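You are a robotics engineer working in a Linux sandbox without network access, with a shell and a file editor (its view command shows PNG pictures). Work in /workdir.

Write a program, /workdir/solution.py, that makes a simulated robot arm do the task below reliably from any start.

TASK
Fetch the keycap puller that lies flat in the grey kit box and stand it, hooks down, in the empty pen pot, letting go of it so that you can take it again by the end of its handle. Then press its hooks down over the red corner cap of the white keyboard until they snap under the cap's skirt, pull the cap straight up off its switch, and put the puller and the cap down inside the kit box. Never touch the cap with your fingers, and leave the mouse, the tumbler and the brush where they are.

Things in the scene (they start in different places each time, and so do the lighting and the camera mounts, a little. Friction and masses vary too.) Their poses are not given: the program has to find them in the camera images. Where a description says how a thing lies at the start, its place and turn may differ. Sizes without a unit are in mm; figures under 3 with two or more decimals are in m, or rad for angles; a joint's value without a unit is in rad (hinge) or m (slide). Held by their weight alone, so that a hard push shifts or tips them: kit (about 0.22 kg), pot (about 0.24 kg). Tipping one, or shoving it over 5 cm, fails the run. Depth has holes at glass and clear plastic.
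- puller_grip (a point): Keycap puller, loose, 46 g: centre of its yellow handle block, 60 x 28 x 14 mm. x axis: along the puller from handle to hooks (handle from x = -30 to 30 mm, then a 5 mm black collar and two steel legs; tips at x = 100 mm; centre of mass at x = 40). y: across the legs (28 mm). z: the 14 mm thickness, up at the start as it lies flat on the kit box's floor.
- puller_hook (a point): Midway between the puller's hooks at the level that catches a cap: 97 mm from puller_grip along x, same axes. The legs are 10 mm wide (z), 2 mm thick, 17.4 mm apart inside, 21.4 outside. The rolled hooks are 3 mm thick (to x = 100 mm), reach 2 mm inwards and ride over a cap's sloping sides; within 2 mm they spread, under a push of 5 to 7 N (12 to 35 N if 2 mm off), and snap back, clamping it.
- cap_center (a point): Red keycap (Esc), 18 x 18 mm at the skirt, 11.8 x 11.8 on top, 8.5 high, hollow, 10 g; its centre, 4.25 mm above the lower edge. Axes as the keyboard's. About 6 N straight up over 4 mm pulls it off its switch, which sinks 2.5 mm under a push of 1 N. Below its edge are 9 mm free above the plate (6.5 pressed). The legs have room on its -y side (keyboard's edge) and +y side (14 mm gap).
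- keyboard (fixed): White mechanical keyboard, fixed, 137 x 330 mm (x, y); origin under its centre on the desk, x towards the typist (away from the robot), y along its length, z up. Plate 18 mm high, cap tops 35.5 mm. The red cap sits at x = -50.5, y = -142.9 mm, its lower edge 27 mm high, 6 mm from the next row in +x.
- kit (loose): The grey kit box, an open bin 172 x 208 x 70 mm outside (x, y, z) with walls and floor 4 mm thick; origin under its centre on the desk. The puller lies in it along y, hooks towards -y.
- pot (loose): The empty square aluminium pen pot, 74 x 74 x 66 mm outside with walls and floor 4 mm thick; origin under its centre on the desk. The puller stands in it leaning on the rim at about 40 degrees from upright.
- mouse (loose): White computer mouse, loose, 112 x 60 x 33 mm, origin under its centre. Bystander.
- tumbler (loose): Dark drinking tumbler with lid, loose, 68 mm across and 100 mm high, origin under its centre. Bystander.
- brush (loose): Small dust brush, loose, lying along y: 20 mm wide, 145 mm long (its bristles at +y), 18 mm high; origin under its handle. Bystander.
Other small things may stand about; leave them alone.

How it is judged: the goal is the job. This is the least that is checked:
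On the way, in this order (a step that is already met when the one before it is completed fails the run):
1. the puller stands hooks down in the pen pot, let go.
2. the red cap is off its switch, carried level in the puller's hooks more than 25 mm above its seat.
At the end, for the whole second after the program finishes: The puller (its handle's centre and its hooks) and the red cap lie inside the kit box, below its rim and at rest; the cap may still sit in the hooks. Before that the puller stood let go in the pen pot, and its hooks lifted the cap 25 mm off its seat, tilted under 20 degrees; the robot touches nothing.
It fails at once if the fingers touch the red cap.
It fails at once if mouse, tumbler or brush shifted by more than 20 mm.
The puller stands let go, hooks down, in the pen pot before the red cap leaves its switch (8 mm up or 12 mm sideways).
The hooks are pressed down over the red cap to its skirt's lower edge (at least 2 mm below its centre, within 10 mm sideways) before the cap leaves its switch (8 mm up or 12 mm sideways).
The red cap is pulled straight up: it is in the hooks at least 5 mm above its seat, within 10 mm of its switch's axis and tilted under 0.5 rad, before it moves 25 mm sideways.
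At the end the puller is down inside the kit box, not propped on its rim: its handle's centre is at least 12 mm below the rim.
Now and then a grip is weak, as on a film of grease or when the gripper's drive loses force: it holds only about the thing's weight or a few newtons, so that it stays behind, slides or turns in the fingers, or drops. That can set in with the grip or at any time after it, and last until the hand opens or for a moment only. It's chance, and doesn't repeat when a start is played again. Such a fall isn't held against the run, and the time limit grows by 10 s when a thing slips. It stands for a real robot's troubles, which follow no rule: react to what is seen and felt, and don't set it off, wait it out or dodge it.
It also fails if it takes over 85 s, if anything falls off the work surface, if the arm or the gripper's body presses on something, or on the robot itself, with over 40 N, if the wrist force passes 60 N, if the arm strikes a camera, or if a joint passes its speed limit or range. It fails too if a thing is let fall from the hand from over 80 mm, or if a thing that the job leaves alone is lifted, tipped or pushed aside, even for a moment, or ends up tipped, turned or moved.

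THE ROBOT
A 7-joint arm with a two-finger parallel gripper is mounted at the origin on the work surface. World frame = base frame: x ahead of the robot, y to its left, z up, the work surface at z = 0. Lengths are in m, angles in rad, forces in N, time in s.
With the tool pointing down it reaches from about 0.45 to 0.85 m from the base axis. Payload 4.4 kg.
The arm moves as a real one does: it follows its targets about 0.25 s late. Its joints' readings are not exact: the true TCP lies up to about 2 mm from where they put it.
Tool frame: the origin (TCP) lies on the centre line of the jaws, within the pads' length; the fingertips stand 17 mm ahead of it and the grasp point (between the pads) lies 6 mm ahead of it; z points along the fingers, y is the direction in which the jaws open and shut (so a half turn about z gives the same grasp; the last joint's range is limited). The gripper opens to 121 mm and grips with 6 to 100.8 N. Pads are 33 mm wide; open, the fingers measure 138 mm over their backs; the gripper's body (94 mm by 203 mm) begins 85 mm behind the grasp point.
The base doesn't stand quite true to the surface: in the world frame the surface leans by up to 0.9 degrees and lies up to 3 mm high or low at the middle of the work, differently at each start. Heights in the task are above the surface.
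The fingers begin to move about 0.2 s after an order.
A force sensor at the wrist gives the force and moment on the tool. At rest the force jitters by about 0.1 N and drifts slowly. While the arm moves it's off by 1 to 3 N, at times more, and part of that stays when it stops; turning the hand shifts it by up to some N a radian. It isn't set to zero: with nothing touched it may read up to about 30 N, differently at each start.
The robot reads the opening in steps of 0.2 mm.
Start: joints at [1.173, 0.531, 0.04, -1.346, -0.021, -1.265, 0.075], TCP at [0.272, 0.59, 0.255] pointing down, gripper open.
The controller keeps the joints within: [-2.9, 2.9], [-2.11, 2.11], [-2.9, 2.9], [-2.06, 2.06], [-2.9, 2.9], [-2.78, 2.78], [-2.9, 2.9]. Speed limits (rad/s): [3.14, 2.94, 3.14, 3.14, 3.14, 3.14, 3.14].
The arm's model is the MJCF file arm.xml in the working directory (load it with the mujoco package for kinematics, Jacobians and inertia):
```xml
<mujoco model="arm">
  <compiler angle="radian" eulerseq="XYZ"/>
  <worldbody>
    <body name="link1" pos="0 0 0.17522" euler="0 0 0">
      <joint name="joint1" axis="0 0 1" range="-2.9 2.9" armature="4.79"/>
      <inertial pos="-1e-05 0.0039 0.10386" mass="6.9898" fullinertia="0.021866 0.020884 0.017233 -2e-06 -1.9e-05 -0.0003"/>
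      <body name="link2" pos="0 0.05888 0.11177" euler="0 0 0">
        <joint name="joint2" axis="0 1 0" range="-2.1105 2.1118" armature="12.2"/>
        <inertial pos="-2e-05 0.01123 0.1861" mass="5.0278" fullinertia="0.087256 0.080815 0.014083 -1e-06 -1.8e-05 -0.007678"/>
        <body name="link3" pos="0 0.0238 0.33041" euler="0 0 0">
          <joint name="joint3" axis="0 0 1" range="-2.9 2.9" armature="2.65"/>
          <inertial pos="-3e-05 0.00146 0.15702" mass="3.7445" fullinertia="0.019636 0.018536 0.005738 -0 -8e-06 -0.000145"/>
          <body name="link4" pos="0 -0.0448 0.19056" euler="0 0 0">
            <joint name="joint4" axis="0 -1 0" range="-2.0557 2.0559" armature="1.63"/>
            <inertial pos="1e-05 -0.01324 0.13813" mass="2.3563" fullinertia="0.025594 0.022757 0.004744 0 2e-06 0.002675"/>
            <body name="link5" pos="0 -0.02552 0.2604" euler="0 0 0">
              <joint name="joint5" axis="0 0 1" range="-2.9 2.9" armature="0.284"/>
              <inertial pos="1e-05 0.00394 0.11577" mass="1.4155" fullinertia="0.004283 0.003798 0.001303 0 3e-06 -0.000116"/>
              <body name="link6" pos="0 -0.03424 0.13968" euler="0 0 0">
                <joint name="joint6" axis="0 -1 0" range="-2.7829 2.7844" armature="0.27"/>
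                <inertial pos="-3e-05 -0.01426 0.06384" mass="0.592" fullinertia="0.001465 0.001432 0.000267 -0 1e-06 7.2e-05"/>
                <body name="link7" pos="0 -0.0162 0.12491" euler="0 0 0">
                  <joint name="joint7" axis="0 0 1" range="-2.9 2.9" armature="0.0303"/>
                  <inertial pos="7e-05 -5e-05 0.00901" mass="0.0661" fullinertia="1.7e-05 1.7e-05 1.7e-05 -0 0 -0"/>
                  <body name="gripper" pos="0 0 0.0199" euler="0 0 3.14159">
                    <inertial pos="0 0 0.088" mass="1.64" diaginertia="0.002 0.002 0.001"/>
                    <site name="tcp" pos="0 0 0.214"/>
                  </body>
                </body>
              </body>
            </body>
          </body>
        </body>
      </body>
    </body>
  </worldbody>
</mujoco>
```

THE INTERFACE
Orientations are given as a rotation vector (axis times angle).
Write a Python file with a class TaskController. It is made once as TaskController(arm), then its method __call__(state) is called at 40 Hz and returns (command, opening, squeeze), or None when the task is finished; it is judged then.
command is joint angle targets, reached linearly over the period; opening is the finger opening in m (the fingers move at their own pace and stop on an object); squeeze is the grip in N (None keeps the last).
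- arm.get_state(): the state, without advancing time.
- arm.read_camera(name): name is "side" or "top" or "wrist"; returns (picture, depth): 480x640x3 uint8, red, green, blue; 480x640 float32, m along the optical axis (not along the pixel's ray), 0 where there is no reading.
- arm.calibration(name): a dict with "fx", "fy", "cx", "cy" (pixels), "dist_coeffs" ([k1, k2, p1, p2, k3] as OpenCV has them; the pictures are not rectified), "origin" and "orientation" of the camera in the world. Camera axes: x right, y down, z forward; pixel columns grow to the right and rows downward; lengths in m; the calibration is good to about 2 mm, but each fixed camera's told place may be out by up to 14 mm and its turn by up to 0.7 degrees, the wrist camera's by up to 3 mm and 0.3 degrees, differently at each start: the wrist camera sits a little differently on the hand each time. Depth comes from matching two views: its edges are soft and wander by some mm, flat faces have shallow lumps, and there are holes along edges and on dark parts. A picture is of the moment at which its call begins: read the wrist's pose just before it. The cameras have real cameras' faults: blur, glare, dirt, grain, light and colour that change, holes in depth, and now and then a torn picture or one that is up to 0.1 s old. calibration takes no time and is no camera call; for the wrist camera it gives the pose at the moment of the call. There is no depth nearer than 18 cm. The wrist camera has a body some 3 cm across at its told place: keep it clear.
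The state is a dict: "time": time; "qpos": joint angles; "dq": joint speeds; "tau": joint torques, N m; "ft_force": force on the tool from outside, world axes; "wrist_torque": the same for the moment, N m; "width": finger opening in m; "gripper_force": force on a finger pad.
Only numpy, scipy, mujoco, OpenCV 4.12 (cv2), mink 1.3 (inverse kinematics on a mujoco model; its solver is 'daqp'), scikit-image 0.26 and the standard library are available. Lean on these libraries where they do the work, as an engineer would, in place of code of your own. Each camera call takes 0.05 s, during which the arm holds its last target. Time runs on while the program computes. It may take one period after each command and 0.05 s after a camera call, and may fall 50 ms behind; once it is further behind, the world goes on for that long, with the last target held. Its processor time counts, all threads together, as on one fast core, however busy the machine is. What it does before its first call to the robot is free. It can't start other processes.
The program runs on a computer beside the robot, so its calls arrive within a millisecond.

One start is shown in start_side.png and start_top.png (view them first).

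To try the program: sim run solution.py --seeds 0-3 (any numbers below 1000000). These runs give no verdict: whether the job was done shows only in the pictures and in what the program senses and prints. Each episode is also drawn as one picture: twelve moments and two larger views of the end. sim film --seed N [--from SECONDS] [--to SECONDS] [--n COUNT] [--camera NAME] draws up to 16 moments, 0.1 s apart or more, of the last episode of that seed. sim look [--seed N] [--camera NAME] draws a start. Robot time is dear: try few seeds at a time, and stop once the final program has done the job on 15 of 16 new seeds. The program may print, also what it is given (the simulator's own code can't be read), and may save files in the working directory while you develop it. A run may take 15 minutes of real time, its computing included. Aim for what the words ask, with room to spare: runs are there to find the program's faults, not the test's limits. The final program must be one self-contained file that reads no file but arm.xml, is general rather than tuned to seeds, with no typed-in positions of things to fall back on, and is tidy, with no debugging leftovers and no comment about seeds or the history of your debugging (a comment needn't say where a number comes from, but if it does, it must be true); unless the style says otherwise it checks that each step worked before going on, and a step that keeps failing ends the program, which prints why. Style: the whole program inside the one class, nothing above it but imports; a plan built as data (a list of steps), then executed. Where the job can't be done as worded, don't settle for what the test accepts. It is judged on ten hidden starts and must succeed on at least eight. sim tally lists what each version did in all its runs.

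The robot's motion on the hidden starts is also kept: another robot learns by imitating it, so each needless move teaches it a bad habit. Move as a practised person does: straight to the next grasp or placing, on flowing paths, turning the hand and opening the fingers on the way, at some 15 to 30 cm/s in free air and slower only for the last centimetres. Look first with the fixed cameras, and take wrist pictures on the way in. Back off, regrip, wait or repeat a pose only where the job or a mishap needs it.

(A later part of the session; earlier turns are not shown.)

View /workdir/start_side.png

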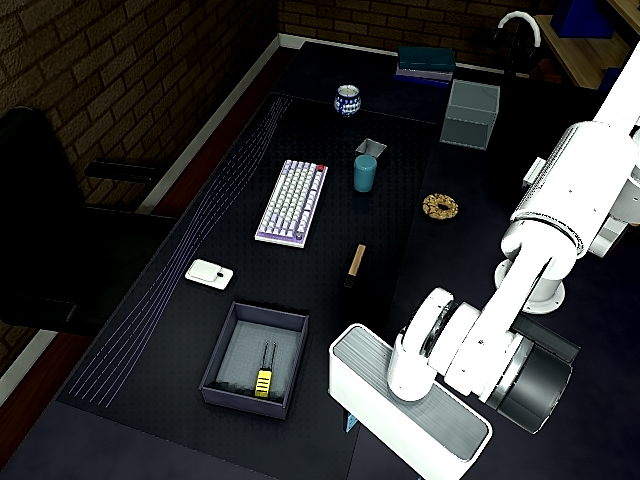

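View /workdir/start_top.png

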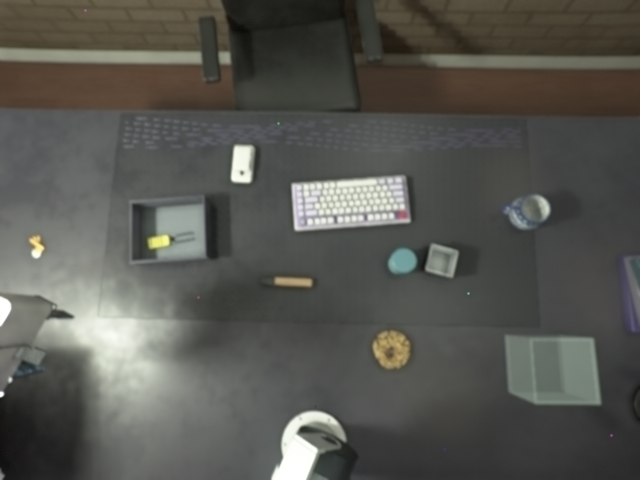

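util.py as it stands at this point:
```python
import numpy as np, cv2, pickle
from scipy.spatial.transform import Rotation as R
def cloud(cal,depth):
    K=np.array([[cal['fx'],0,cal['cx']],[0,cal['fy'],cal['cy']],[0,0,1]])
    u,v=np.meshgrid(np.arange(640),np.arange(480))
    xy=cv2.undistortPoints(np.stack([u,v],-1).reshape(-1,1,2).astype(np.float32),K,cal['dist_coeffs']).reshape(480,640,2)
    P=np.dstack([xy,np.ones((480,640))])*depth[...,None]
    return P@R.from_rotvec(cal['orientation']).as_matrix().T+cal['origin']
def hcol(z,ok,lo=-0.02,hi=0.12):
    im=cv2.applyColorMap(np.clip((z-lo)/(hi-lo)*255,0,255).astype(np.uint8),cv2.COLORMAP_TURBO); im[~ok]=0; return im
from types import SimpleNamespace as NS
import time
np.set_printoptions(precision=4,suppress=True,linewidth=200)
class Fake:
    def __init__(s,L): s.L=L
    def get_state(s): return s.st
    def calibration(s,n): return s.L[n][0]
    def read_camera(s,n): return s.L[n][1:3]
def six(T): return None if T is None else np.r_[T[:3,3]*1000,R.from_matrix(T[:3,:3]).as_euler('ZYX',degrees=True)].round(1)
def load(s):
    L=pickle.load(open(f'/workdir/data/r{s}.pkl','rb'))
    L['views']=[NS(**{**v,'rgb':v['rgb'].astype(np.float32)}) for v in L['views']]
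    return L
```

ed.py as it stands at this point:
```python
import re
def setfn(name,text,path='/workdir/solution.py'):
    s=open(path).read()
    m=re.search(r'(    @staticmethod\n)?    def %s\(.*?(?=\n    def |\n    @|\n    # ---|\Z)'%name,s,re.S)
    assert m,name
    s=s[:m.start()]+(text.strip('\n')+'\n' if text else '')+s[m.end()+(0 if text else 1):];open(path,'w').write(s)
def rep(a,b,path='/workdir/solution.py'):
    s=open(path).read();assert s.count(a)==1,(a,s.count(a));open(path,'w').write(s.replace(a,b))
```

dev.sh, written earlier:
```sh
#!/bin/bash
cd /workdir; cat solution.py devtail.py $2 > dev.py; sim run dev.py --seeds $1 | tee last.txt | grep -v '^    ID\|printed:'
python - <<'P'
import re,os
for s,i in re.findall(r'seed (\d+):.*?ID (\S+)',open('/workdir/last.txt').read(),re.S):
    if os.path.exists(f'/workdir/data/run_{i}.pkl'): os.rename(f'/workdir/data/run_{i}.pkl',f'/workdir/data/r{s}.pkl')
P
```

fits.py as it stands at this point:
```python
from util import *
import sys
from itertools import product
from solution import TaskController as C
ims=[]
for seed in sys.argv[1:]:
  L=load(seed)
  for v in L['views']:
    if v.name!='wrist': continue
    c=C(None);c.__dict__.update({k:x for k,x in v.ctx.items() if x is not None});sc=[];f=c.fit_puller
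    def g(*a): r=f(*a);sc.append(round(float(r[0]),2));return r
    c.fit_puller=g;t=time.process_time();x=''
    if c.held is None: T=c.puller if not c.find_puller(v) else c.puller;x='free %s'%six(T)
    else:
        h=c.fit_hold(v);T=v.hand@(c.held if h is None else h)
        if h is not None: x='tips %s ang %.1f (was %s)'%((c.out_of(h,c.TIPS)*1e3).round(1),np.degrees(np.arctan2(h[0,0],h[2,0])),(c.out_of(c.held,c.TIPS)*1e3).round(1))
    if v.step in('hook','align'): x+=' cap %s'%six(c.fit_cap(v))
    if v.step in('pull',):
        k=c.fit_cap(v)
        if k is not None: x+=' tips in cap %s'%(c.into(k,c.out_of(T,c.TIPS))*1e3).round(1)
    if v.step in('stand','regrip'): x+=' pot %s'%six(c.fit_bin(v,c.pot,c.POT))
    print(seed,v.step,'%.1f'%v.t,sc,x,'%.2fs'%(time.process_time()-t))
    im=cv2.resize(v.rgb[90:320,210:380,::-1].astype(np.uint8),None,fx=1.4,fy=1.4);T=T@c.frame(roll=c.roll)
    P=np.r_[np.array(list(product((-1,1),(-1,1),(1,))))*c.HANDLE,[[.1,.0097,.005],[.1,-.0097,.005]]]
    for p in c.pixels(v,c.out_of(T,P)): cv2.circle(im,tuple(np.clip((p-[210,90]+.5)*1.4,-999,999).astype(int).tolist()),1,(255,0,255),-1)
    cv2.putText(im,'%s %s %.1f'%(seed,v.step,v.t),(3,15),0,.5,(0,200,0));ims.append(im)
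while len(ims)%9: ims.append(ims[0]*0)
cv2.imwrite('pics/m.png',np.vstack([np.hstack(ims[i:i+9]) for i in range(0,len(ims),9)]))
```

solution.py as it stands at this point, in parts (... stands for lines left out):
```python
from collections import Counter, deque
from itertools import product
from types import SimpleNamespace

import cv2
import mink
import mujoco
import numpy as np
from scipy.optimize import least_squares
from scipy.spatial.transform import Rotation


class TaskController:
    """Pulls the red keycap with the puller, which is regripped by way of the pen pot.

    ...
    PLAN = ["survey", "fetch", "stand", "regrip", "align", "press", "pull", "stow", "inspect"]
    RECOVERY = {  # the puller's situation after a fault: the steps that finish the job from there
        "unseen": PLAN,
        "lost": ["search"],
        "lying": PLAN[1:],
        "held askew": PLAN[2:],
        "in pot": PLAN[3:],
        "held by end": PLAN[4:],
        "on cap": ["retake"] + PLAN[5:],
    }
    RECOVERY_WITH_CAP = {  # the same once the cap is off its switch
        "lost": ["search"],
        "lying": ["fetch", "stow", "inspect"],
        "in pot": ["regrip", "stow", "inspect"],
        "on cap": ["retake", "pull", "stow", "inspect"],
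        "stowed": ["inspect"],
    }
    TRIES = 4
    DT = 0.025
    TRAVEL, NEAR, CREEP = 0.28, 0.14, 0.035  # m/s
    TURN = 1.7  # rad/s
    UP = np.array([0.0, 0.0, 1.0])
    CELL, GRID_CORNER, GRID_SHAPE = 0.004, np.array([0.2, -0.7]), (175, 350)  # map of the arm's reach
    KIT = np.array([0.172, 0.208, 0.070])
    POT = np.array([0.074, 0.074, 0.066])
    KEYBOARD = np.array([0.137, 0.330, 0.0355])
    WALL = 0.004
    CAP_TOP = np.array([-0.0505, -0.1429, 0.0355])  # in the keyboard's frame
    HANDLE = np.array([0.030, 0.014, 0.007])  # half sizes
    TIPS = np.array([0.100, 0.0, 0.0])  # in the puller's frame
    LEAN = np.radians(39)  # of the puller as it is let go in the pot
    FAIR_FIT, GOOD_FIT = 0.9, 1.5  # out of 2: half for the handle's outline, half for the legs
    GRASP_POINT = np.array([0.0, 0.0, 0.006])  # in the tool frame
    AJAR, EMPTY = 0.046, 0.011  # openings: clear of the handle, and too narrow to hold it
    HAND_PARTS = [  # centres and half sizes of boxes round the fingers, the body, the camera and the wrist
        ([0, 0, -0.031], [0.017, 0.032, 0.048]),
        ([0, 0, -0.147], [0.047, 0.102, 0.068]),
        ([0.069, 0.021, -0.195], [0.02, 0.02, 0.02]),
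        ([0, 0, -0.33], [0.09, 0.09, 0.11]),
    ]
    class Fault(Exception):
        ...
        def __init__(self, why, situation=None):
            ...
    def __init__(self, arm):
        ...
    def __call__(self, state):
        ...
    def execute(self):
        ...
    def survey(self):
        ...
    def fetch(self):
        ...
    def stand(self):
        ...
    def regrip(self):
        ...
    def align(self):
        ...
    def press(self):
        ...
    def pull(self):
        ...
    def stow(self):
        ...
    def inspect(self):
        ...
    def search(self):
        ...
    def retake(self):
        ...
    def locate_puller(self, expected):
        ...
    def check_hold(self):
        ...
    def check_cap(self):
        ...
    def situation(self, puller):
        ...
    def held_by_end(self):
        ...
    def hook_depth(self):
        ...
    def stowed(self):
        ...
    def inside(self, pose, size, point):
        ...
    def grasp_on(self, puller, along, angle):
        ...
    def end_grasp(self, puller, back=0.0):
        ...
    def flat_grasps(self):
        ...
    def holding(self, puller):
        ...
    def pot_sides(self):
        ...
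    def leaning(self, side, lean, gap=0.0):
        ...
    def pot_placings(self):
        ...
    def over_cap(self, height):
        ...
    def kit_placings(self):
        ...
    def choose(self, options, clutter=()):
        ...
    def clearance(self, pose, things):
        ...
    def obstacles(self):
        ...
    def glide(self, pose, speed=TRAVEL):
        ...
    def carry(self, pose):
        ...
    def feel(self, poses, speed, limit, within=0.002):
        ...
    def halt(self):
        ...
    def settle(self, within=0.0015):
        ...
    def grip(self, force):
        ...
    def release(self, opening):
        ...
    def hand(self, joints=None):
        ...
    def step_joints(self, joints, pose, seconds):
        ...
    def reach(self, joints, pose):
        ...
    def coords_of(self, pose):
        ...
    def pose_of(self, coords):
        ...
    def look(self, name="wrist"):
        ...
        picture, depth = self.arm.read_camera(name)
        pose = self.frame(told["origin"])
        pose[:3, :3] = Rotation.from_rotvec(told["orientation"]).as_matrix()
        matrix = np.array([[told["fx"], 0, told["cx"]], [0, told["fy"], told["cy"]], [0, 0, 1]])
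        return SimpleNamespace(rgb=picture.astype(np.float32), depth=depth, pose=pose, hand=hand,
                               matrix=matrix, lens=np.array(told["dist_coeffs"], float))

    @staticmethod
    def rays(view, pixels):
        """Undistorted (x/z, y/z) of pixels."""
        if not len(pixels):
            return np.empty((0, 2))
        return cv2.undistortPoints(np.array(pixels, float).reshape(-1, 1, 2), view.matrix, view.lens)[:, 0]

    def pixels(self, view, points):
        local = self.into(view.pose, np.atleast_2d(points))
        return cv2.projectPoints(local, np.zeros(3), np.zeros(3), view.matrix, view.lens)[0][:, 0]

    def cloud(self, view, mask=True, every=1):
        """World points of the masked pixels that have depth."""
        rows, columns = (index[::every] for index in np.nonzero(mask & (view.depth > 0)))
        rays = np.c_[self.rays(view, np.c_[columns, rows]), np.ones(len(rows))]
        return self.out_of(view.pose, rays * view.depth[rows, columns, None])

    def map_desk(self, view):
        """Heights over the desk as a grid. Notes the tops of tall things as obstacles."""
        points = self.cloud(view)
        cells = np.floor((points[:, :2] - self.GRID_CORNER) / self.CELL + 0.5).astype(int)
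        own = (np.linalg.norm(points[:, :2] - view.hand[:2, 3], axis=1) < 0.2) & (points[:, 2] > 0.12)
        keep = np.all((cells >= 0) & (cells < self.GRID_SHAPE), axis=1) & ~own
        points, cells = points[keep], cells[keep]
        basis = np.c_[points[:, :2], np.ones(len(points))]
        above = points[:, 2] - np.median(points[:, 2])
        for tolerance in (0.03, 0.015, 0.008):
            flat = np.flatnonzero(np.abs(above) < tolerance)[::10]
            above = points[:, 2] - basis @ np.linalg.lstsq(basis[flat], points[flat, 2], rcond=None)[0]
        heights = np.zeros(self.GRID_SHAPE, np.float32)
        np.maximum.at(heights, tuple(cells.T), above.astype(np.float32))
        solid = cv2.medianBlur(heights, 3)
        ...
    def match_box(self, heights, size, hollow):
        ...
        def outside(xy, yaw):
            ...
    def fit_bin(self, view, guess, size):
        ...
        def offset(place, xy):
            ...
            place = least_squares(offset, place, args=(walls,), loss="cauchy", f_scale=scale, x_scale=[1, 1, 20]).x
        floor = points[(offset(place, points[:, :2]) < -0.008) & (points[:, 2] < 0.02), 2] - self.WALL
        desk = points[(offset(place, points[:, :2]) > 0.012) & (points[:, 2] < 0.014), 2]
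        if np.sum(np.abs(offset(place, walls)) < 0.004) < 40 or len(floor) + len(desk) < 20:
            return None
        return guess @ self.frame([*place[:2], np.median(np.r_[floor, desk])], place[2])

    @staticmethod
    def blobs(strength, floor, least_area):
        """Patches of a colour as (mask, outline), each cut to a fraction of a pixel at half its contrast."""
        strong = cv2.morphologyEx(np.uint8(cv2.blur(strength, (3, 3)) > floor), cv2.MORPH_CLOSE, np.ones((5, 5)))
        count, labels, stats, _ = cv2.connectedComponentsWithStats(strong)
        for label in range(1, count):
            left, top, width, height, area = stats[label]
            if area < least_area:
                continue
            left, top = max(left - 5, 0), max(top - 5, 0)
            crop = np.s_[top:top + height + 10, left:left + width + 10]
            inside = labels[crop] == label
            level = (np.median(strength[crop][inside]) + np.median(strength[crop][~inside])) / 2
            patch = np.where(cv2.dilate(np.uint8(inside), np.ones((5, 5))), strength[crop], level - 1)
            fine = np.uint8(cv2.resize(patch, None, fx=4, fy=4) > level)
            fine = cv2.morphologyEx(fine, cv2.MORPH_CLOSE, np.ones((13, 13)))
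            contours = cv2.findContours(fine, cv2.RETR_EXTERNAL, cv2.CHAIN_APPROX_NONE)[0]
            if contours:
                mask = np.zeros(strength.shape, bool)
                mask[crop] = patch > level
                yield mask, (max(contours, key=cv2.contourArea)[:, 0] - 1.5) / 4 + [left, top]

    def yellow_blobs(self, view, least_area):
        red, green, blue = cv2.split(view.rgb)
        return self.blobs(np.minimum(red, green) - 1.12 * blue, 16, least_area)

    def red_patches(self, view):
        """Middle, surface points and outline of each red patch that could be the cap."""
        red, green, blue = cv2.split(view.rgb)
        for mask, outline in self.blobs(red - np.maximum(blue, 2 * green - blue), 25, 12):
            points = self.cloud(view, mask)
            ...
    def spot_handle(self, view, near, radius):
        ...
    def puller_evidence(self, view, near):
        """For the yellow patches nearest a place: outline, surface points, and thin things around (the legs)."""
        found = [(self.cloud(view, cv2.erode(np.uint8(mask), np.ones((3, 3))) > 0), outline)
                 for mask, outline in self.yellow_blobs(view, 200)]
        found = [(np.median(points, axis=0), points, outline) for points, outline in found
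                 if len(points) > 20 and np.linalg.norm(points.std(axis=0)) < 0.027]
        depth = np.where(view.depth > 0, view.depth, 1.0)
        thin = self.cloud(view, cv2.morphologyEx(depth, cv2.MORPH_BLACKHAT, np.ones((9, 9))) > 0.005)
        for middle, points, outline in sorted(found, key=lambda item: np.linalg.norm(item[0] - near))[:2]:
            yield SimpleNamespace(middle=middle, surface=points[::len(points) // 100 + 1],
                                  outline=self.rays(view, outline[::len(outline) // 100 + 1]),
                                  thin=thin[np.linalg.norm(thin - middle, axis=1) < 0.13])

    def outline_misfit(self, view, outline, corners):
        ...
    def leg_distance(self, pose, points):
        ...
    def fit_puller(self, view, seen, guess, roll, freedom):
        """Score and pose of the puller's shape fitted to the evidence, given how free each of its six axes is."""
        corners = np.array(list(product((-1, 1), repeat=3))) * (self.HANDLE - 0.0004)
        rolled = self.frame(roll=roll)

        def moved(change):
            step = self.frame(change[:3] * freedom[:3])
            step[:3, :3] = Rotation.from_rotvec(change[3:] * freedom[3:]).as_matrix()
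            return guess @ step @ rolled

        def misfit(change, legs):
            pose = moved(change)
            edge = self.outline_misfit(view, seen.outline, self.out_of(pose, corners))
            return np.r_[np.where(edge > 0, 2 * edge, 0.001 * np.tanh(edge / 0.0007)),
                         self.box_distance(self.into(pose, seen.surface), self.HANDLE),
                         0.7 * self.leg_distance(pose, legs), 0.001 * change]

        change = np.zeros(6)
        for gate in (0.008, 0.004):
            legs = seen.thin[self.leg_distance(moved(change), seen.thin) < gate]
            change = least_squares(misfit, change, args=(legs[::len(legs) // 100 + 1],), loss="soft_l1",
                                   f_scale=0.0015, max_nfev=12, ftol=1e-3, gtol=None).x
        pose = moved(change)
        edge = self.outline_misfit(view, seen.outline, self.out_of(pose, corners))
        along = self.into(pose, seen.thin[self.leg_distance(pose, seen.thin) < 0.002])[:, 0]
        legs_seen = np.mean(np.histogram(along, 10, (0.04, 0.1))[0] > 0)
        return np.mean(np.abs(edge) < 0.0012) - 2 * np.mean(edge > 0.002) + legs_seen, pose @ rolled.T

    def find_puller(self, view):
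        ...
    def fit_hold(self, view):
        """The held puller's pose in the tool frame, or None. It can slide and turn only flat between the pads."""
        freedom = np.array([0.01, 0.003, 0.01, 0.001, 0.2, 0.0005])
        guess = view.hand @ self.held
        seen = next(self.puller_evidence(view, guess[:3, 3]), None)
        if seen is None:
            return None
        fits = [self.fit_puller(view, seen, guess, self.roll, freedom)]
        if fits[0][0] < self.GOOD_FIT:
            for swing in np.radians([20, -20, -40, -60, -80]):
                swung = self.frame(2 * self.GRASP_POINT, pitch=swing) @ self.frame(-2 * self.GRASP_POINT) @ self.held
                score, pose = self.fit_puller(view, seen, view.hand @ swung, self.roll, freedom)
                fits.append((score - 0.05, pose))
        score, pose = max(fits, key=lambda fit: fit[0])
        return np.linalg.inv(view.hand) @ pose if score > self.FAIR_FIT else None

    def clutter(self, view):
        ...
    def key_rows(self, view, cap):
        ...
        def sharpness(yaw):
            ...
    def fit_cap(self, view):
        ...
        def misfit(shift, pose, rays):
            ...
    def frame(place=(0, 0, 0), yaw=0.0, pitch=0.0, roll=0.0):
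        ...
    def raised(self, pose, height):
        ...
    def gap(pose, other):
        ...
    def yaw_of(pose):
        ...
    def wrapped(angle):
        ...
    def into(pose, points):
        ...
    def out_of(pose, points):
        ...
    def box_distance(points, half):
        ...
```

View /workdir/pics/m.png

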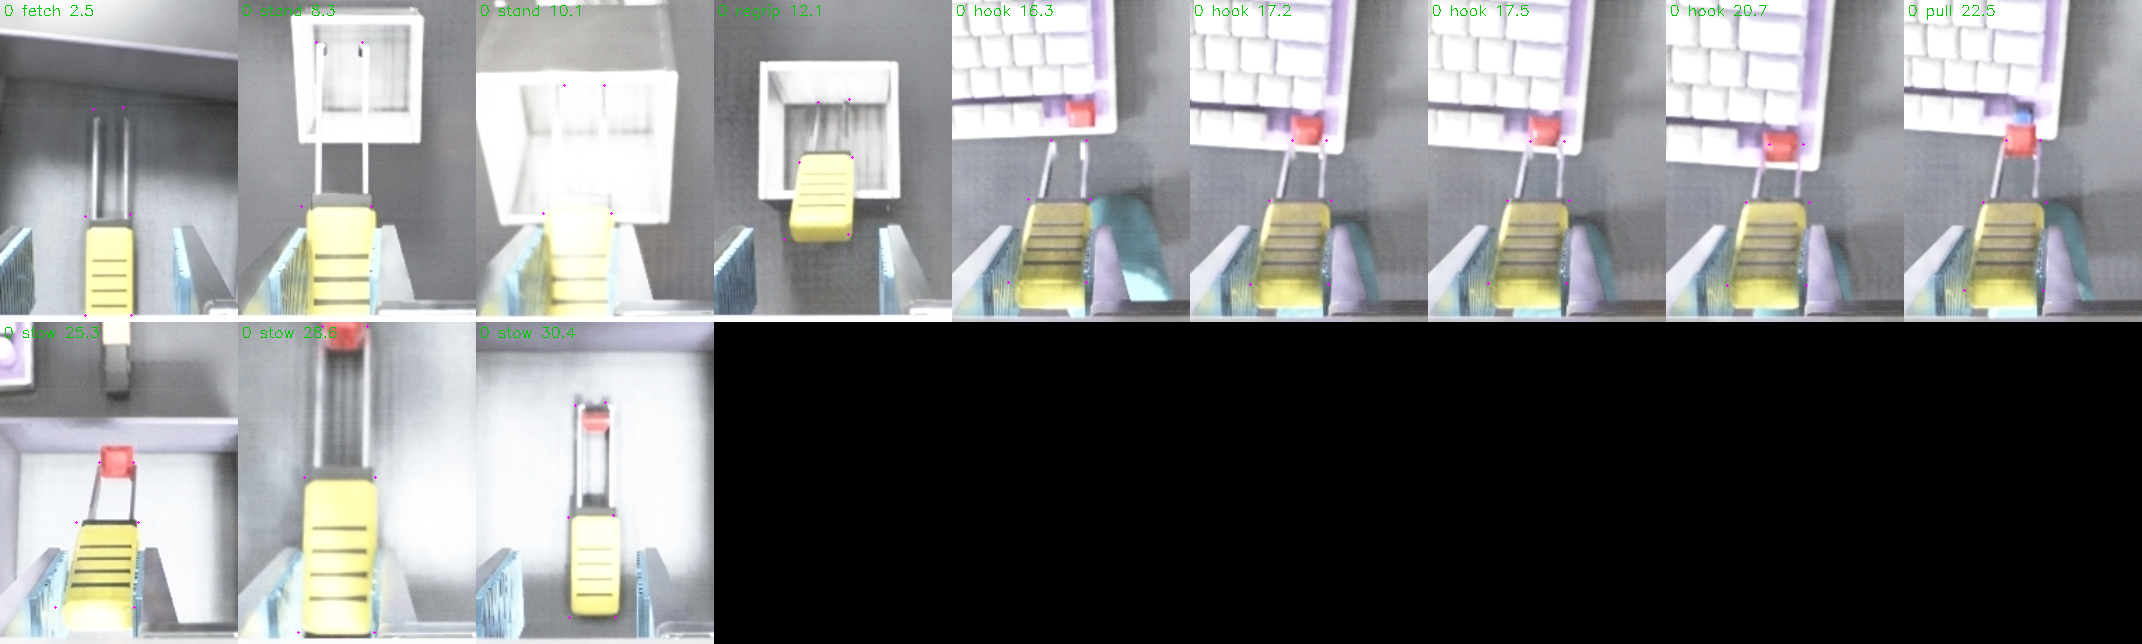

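```bash
cd /workdir; cat > zoom.py <<'E'
from util import *
import sys
from solution import TaskController as C
c=C(None);rows=[]
for a in sys.argv[1:]:
    s,i=a.split(':');v=[v for v in load(s)['views'] if v.name=='wrist'][int(i)];o=np.array([235,170]);k=5
    cr=lambda im:cv2.resize(np.ascontiguousarray(im[o[1]:o[1]+150,o[0]:o[0]+95]),None,fx=k,fy=k,interpolation=0)
    im=cr(v.rgb[...,::-1].astype(np.uint8))
    for m,ol in c.yellow_blobs(v,200): cv2.polylines(im,[((ol-o+.5)*k).astype(np.int32)],True,(255,0,255))
    for _,_,ol in c.red_patches(v): cv2.polylines(im,[((ol-o+.5)*k).astype(np.int32)],True,(0,255,0))
    rows.append(np.vstack([im,cr(hcol(v.depth,v.depth>0,.2,.34))[:500]]))
cv2.imwrite('pics/m.png',np.hstack(rows))
E
python zoom.py 0:3 0:4 0:6 0:9
```

View /workdir/pics/m.png

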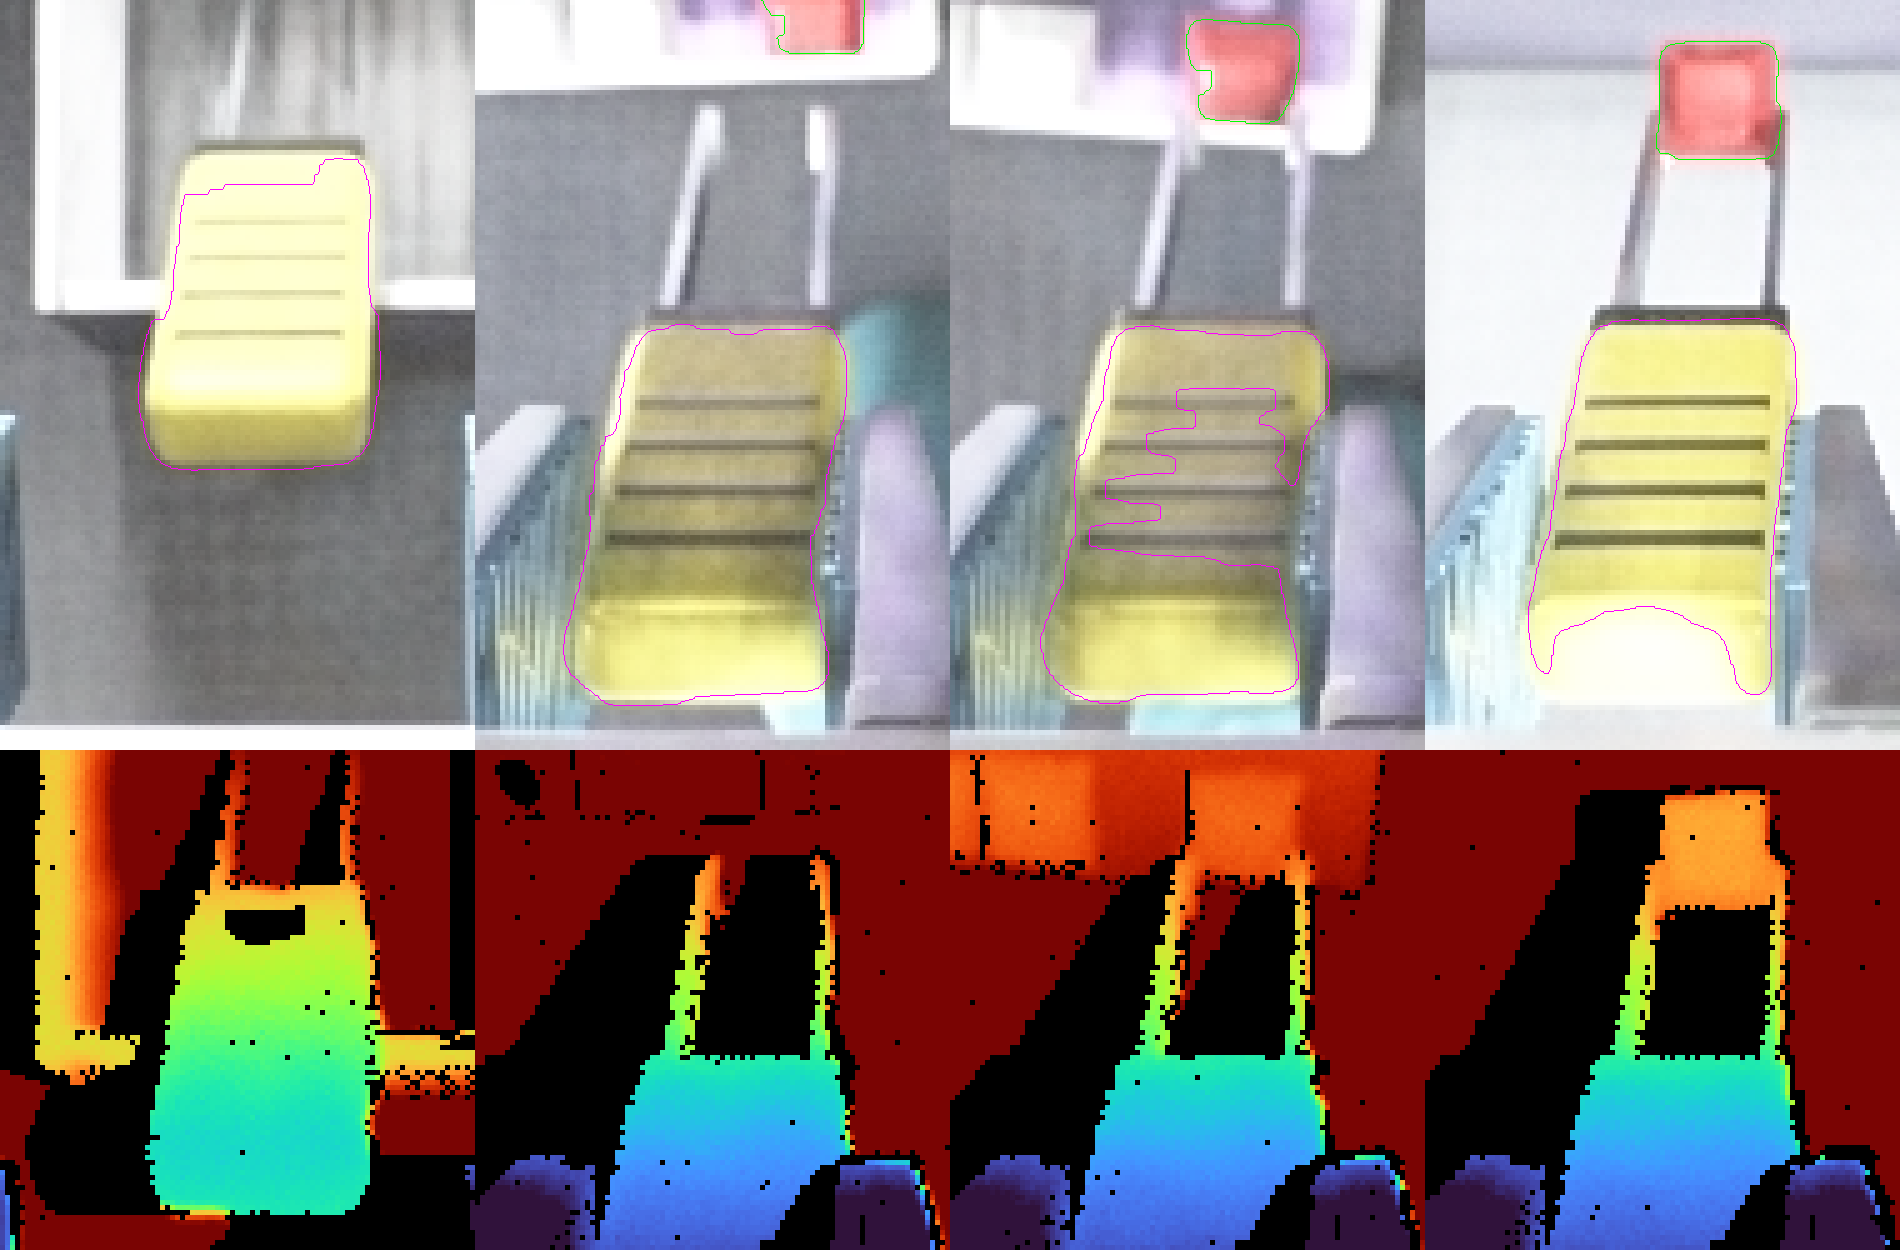

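```bash
cd /workdir; python - <<'E'
from ed import *
setfn('blobs','''
    @staticmethod
    def blobs(strength, floor, least_area):
        """Patches of a colour as (mask, outline). The outline is convex and good to a fraction of a pixel."""
        strong = cv2.morphologyEx(np.uint8(cv2.blur(strength, (3, 3)) > floor), cv2.MORPH_CLOSE, np.ones((5, 5)))
        count, labels, stats, _ = cv2.connectedComponentsWithStats(strong)
        for label in range(1, count):
            left, top, width, height, area = stats[label]
            if area < least_area:
                continue
            left, top = max(left - 5, 0), max(top - 5, 0)
            crop = np.s_[top:top + height + 10, left:left + width + 10]
            inside = labels[crop] == label
            patch = strength[crop] * cv2.dilate(np.uint8(inside), np.ones((5, 5)))
            level = 0.4 * np.sort(patch[inside])[-min(area // 4, 200)]
            fine = np.uint8(cv2.resize(patch, None, fx=3, fy=3) > level)
            fine = cv2.morphologyEx(fine, cv2.MORPH_OPEN, np.ones((7, 7)))
            fine = cv2.morphologyEx(fine, cv2.MORPH_CLOSE, np.ones((11, 11)))
            contours = cv2.findContours(fine, cv2.RETR_EXTERNAL, cv2.CHAIN_APPROX_SIMPLE)[0]
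            if contours:
                fine = cv2.fillConvexPoly(np.zeros_like(fine), cv2.convexHull(max(contours, key=cv2.contourArea)), 1)
                outline = cv2.findContours(fine, cv2.RETR_EXTERNAL, cv2.CHAIN_APPROX_NONE)[0][0][:, 0]
                mask = np.zeros(strength.shape, bool)
                mask[crop] = fine[1::3, 1::3]
                yield mask, (outline - 1) / 3 + [left, top]
''')
rep("- 1.12 * blue, 16,","- 1.04 * blue, 22,")
rep('''        corners = np.array(list(product((-1, 1), repeat=3))) * (self.HANDLE - 0.0004)
''','''        signs = np.array(list(product((-1, 1), repeat=3)))
        corners = np.vstack([signs * (self.HANDLE - 0.5 * self.ROUNDING * (1 - axis)) for axis in np.eye(3)])
''')
rep('''            return np.r_[np.where(edge > 0, 2 * edge, 0.001 * np.tanh(edge / 0.0007)),
                         self.box_distance(self.into(pose, seen.surface), self.HANDLE),
''','''            return np.r_[np.where(edge > 0, 0.6 * edge, 0.0009 * np.tanh(edge / 0.0015)),  # inside may be hidden
                         self.box_distance(self.into(pose, seen.surface), self.HANDLE - self.ROUNDING) - self.ROUNDING,
''')
rep("0.7 * self.leg_distance","self.leg_distance")
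rep("np.mean(np.abs(edge) < 0.0012) - 2 * np.mean(edge > 0.002)","np.mean(np.abs(edge) < 0.002) - 2 * np.mean(edge > 0.003)")
rep("cv2.erode(np.uint8(mask), np.ones((3, 3)))","cv2.erode(np.uint8(mask), np.ones((5, 5)))")
rep('''    TIPS = np''','''    ROUNDING = 0.003  # of the handle's edges
    GROOVES = (-0.02, -0.01, 0.0, 0.01)  # the dark lines across the handle
    TIPS = np''')
rep('''        return np.linalg.inv(view.hand) @ pose if score > self.FAIR_FIT else None
''','''        if score < self.FAIR_FIT:
            return None
        return np.linalg.inv(view.hand) @ (pose if self.roll else self.sharpen(view, pose))

    def sharpen(self, view, puller):
        """Slides a puller's pose onto its grooves and its legs' edges, which are crisper than colour or depth."""
        shifts = np.arange(-0.004, 0.00401, 0.0001)
        grooves = [([x, -0.008, 0.007], [x, 0.008, 0.007]) for x in self.GROOVES]
        before, on, after = (self.brightness(view, puller, grooves, np.outer(shifts + step, [1, 0, 0]))
                             for step in (-0.0025, 0, 0.0025))
        darkness = ((before + after) / 2 - on).mean(axis=(1, 2))
        if darkness.max() > 4:
            puller = puller @ self.frame([shifts[darkness.argmax()], 0, 0])
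        edges = [([0.04, y, z], [0.092, y, z]) for y, z in (
            (-0.0107, 0.005), (-0.0087, 0.005), (-0.0087, -0.005), (0.0087, 0.005), (0.0107, 0.005), (0.0107, -0.005))]
        left, right = (self.brightness(view, puller, edges, np.outer(shifts / 2 + step, [0, 1, 0]))
                       for step in (-0.0004, 0.0004))
        return puller @ self.frame([0, shifts[np.abs(right - left).mean(axis=(1, 2)).argmax()] / 2, 0])

    def brightness(self, view, pose, lines, shifts):
        """Brightness along lines given in a pose's frame, indexed by shift, line and place on the line."""
        points = np.array([np.linspace(*line, 12) for line in lines]) + shifts[:, None, None]
        pixels = self.pixels(view, self.out_of(pose, points.reshape(-1, 3)))
        return map_coordinates(view.rgb[..., 1], pixels.T[::-1], order=1).reshape(points.shape[:3])
''')
rep("from scipy.optimize","from scipy.ndimage import map_coordinates\nfrom scipy.optimize")
rep("import product","import chain, product")
E
python fits.py 0; ./dev.sh 1,7,11
```

```text
0 fetch 2.5 [1.84] free [498.5 275.1  17.7  86.5   2.8   0.9] 0.03s
0 stand 8.3 [1.8] tips [87.8  0.5 49.1] ang 71.3 (was [91.5  0.  53. ]) pot [ 483.7 -380.2    2.    -1.4    0.     0. ] 0.05s
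0 stand 10.1 [1.29, 1.18, 1.08, 0.78, 0.15, 1.04] tips [79.5  0.  46.3] ang 70.8 (was [91.5  0.  53. ]) pot [ 484.1 -378.     2.2   -2.4    0.     0. ] 0.16s
0 regrip 12.1 [1.59] free [ 478.8 -423.6   88.    85.3   46.6   -4.8] pot [ 482.6 -379.6    1.2   -2.8    0.     0. ] 0.06s
0 hook 16.3 [1.35, 1.39, 0.62, 0.84, 0.55, 0.22] tips [ 35.8   0.5 116.8] ang 18.6 (was [ 39.4   0.  114.3]) cap [ 515.1 -174.    38.4   -7.7    0.     0. ] 0.14s
0 hook 17.2 [1.43, 0.55, 1.09, 0.55, 0.55, 0.22] tips [ 35.3   0.4 116.5] ang 18.3 (was [ 39.4   0.  114.3]) cap [ 515.4 -173.7   38.3   -7.7    0.     0. ] 0.13s
0 hook 17.5 [1.43, 1.53, 1.02, 0.51, 0.68, 0.23] tips [ 42.3   1.8 109.2] ang 22.7 (was [ 39.4   0.  114.3]) cap [ 515.6 -173.8   38.7   -7.7    0.     0. ] 0.17s
0 hook 20.7 [1.47, 0.79, 1.02, 0.55, 0.19, 0.18] tips [ 39.    0.5 115.2] ang 20.2 (was [ 39.4   0.  114.3]) cap [ 515.7 -173.7   38.1   -7.7    0.     0. ] 0.14s
0 pull 22.5 [1.42, 1.45, 1.42, 0.77, 0.77, 0.22] tips [ 38.8   0.9 115. ] ang 20.1 (was [ 39.4   0.  114.3]) tips in cap [ -2.7  -1.1 -10.8] 0.16s
0 stow 25.3 [1.49, 1.5, 1.5, -0.84, -0.84, -0.84] tips [ 40.7   1.  117. ] ang 21.0 (was [ 39.4   0.  114.3]) 0.13s
0 stow 28.6 [1.22, 1.96, 1.52, 0.77, 0.51, 0.95] tips [103.5   0.5  57. ] ang 63.6 (was [ 39.4   0.  114.3]) 0.14s
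0 stow 30.4 [] free [ 480.  -417.1   80.7   87.6   48.5   -1.9] 0.01s
seed 1: ran (27.4 s, 0.25 s of it while the program computed)
  peaks (forces smoothed over 0.04 s; joint_speed as a share of its limit): {'wrist_N': 4.71, 'joint_speed': 0.63}
    Done: the puller and the cap lie in the kit box.
    survey 0.0 | fetch 0.3 | stand 5.1 | regrip 10.1 | align 13.6 | press 16.5 | pull 18.2 | stow 19.5 | inspect 25.5
seed 7: ran (28.87 s, 0.57 s of it while the program computed)
  peaks (forces smoothed over 0.04 s; joint_speed as a share of its limit): {'wrist_N': 4.32, 'joint_speed': 0.7}
    Done: the puller and the cap lie in the kit box.
    survey 0.0 | fetch 0.3 | stand 4.9 | regrip 10.1 | align 13.8 | press 18.1 | pull 19.8 | stow 21.2 | inspect 27.0
seed 11: ran (30.29 s, 0.32 s of it while the program computed)
  peaks (forces smoothed over 0.04 s; joint_speed as a share of its limit): {'wrist_N': 4.93, 'joint_speed': 0.56}
    Done: the puller and the cap lie in the kit box.
    survey 0.0 | fetch 0.3 | stand 5.8 | regrip 12.1 | align 15.7 | press 19.1 | pull 20.8 | stow 22.1 | inspect 28.4
seed 1 drawn, picture: /workdir/pics/film_11_1.png
seed 7 drawn, picture: /workdir/pics/film_11_7.png
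seed 11 drawn, picture: /workdir/pics/film_11_11.png
3 run
```

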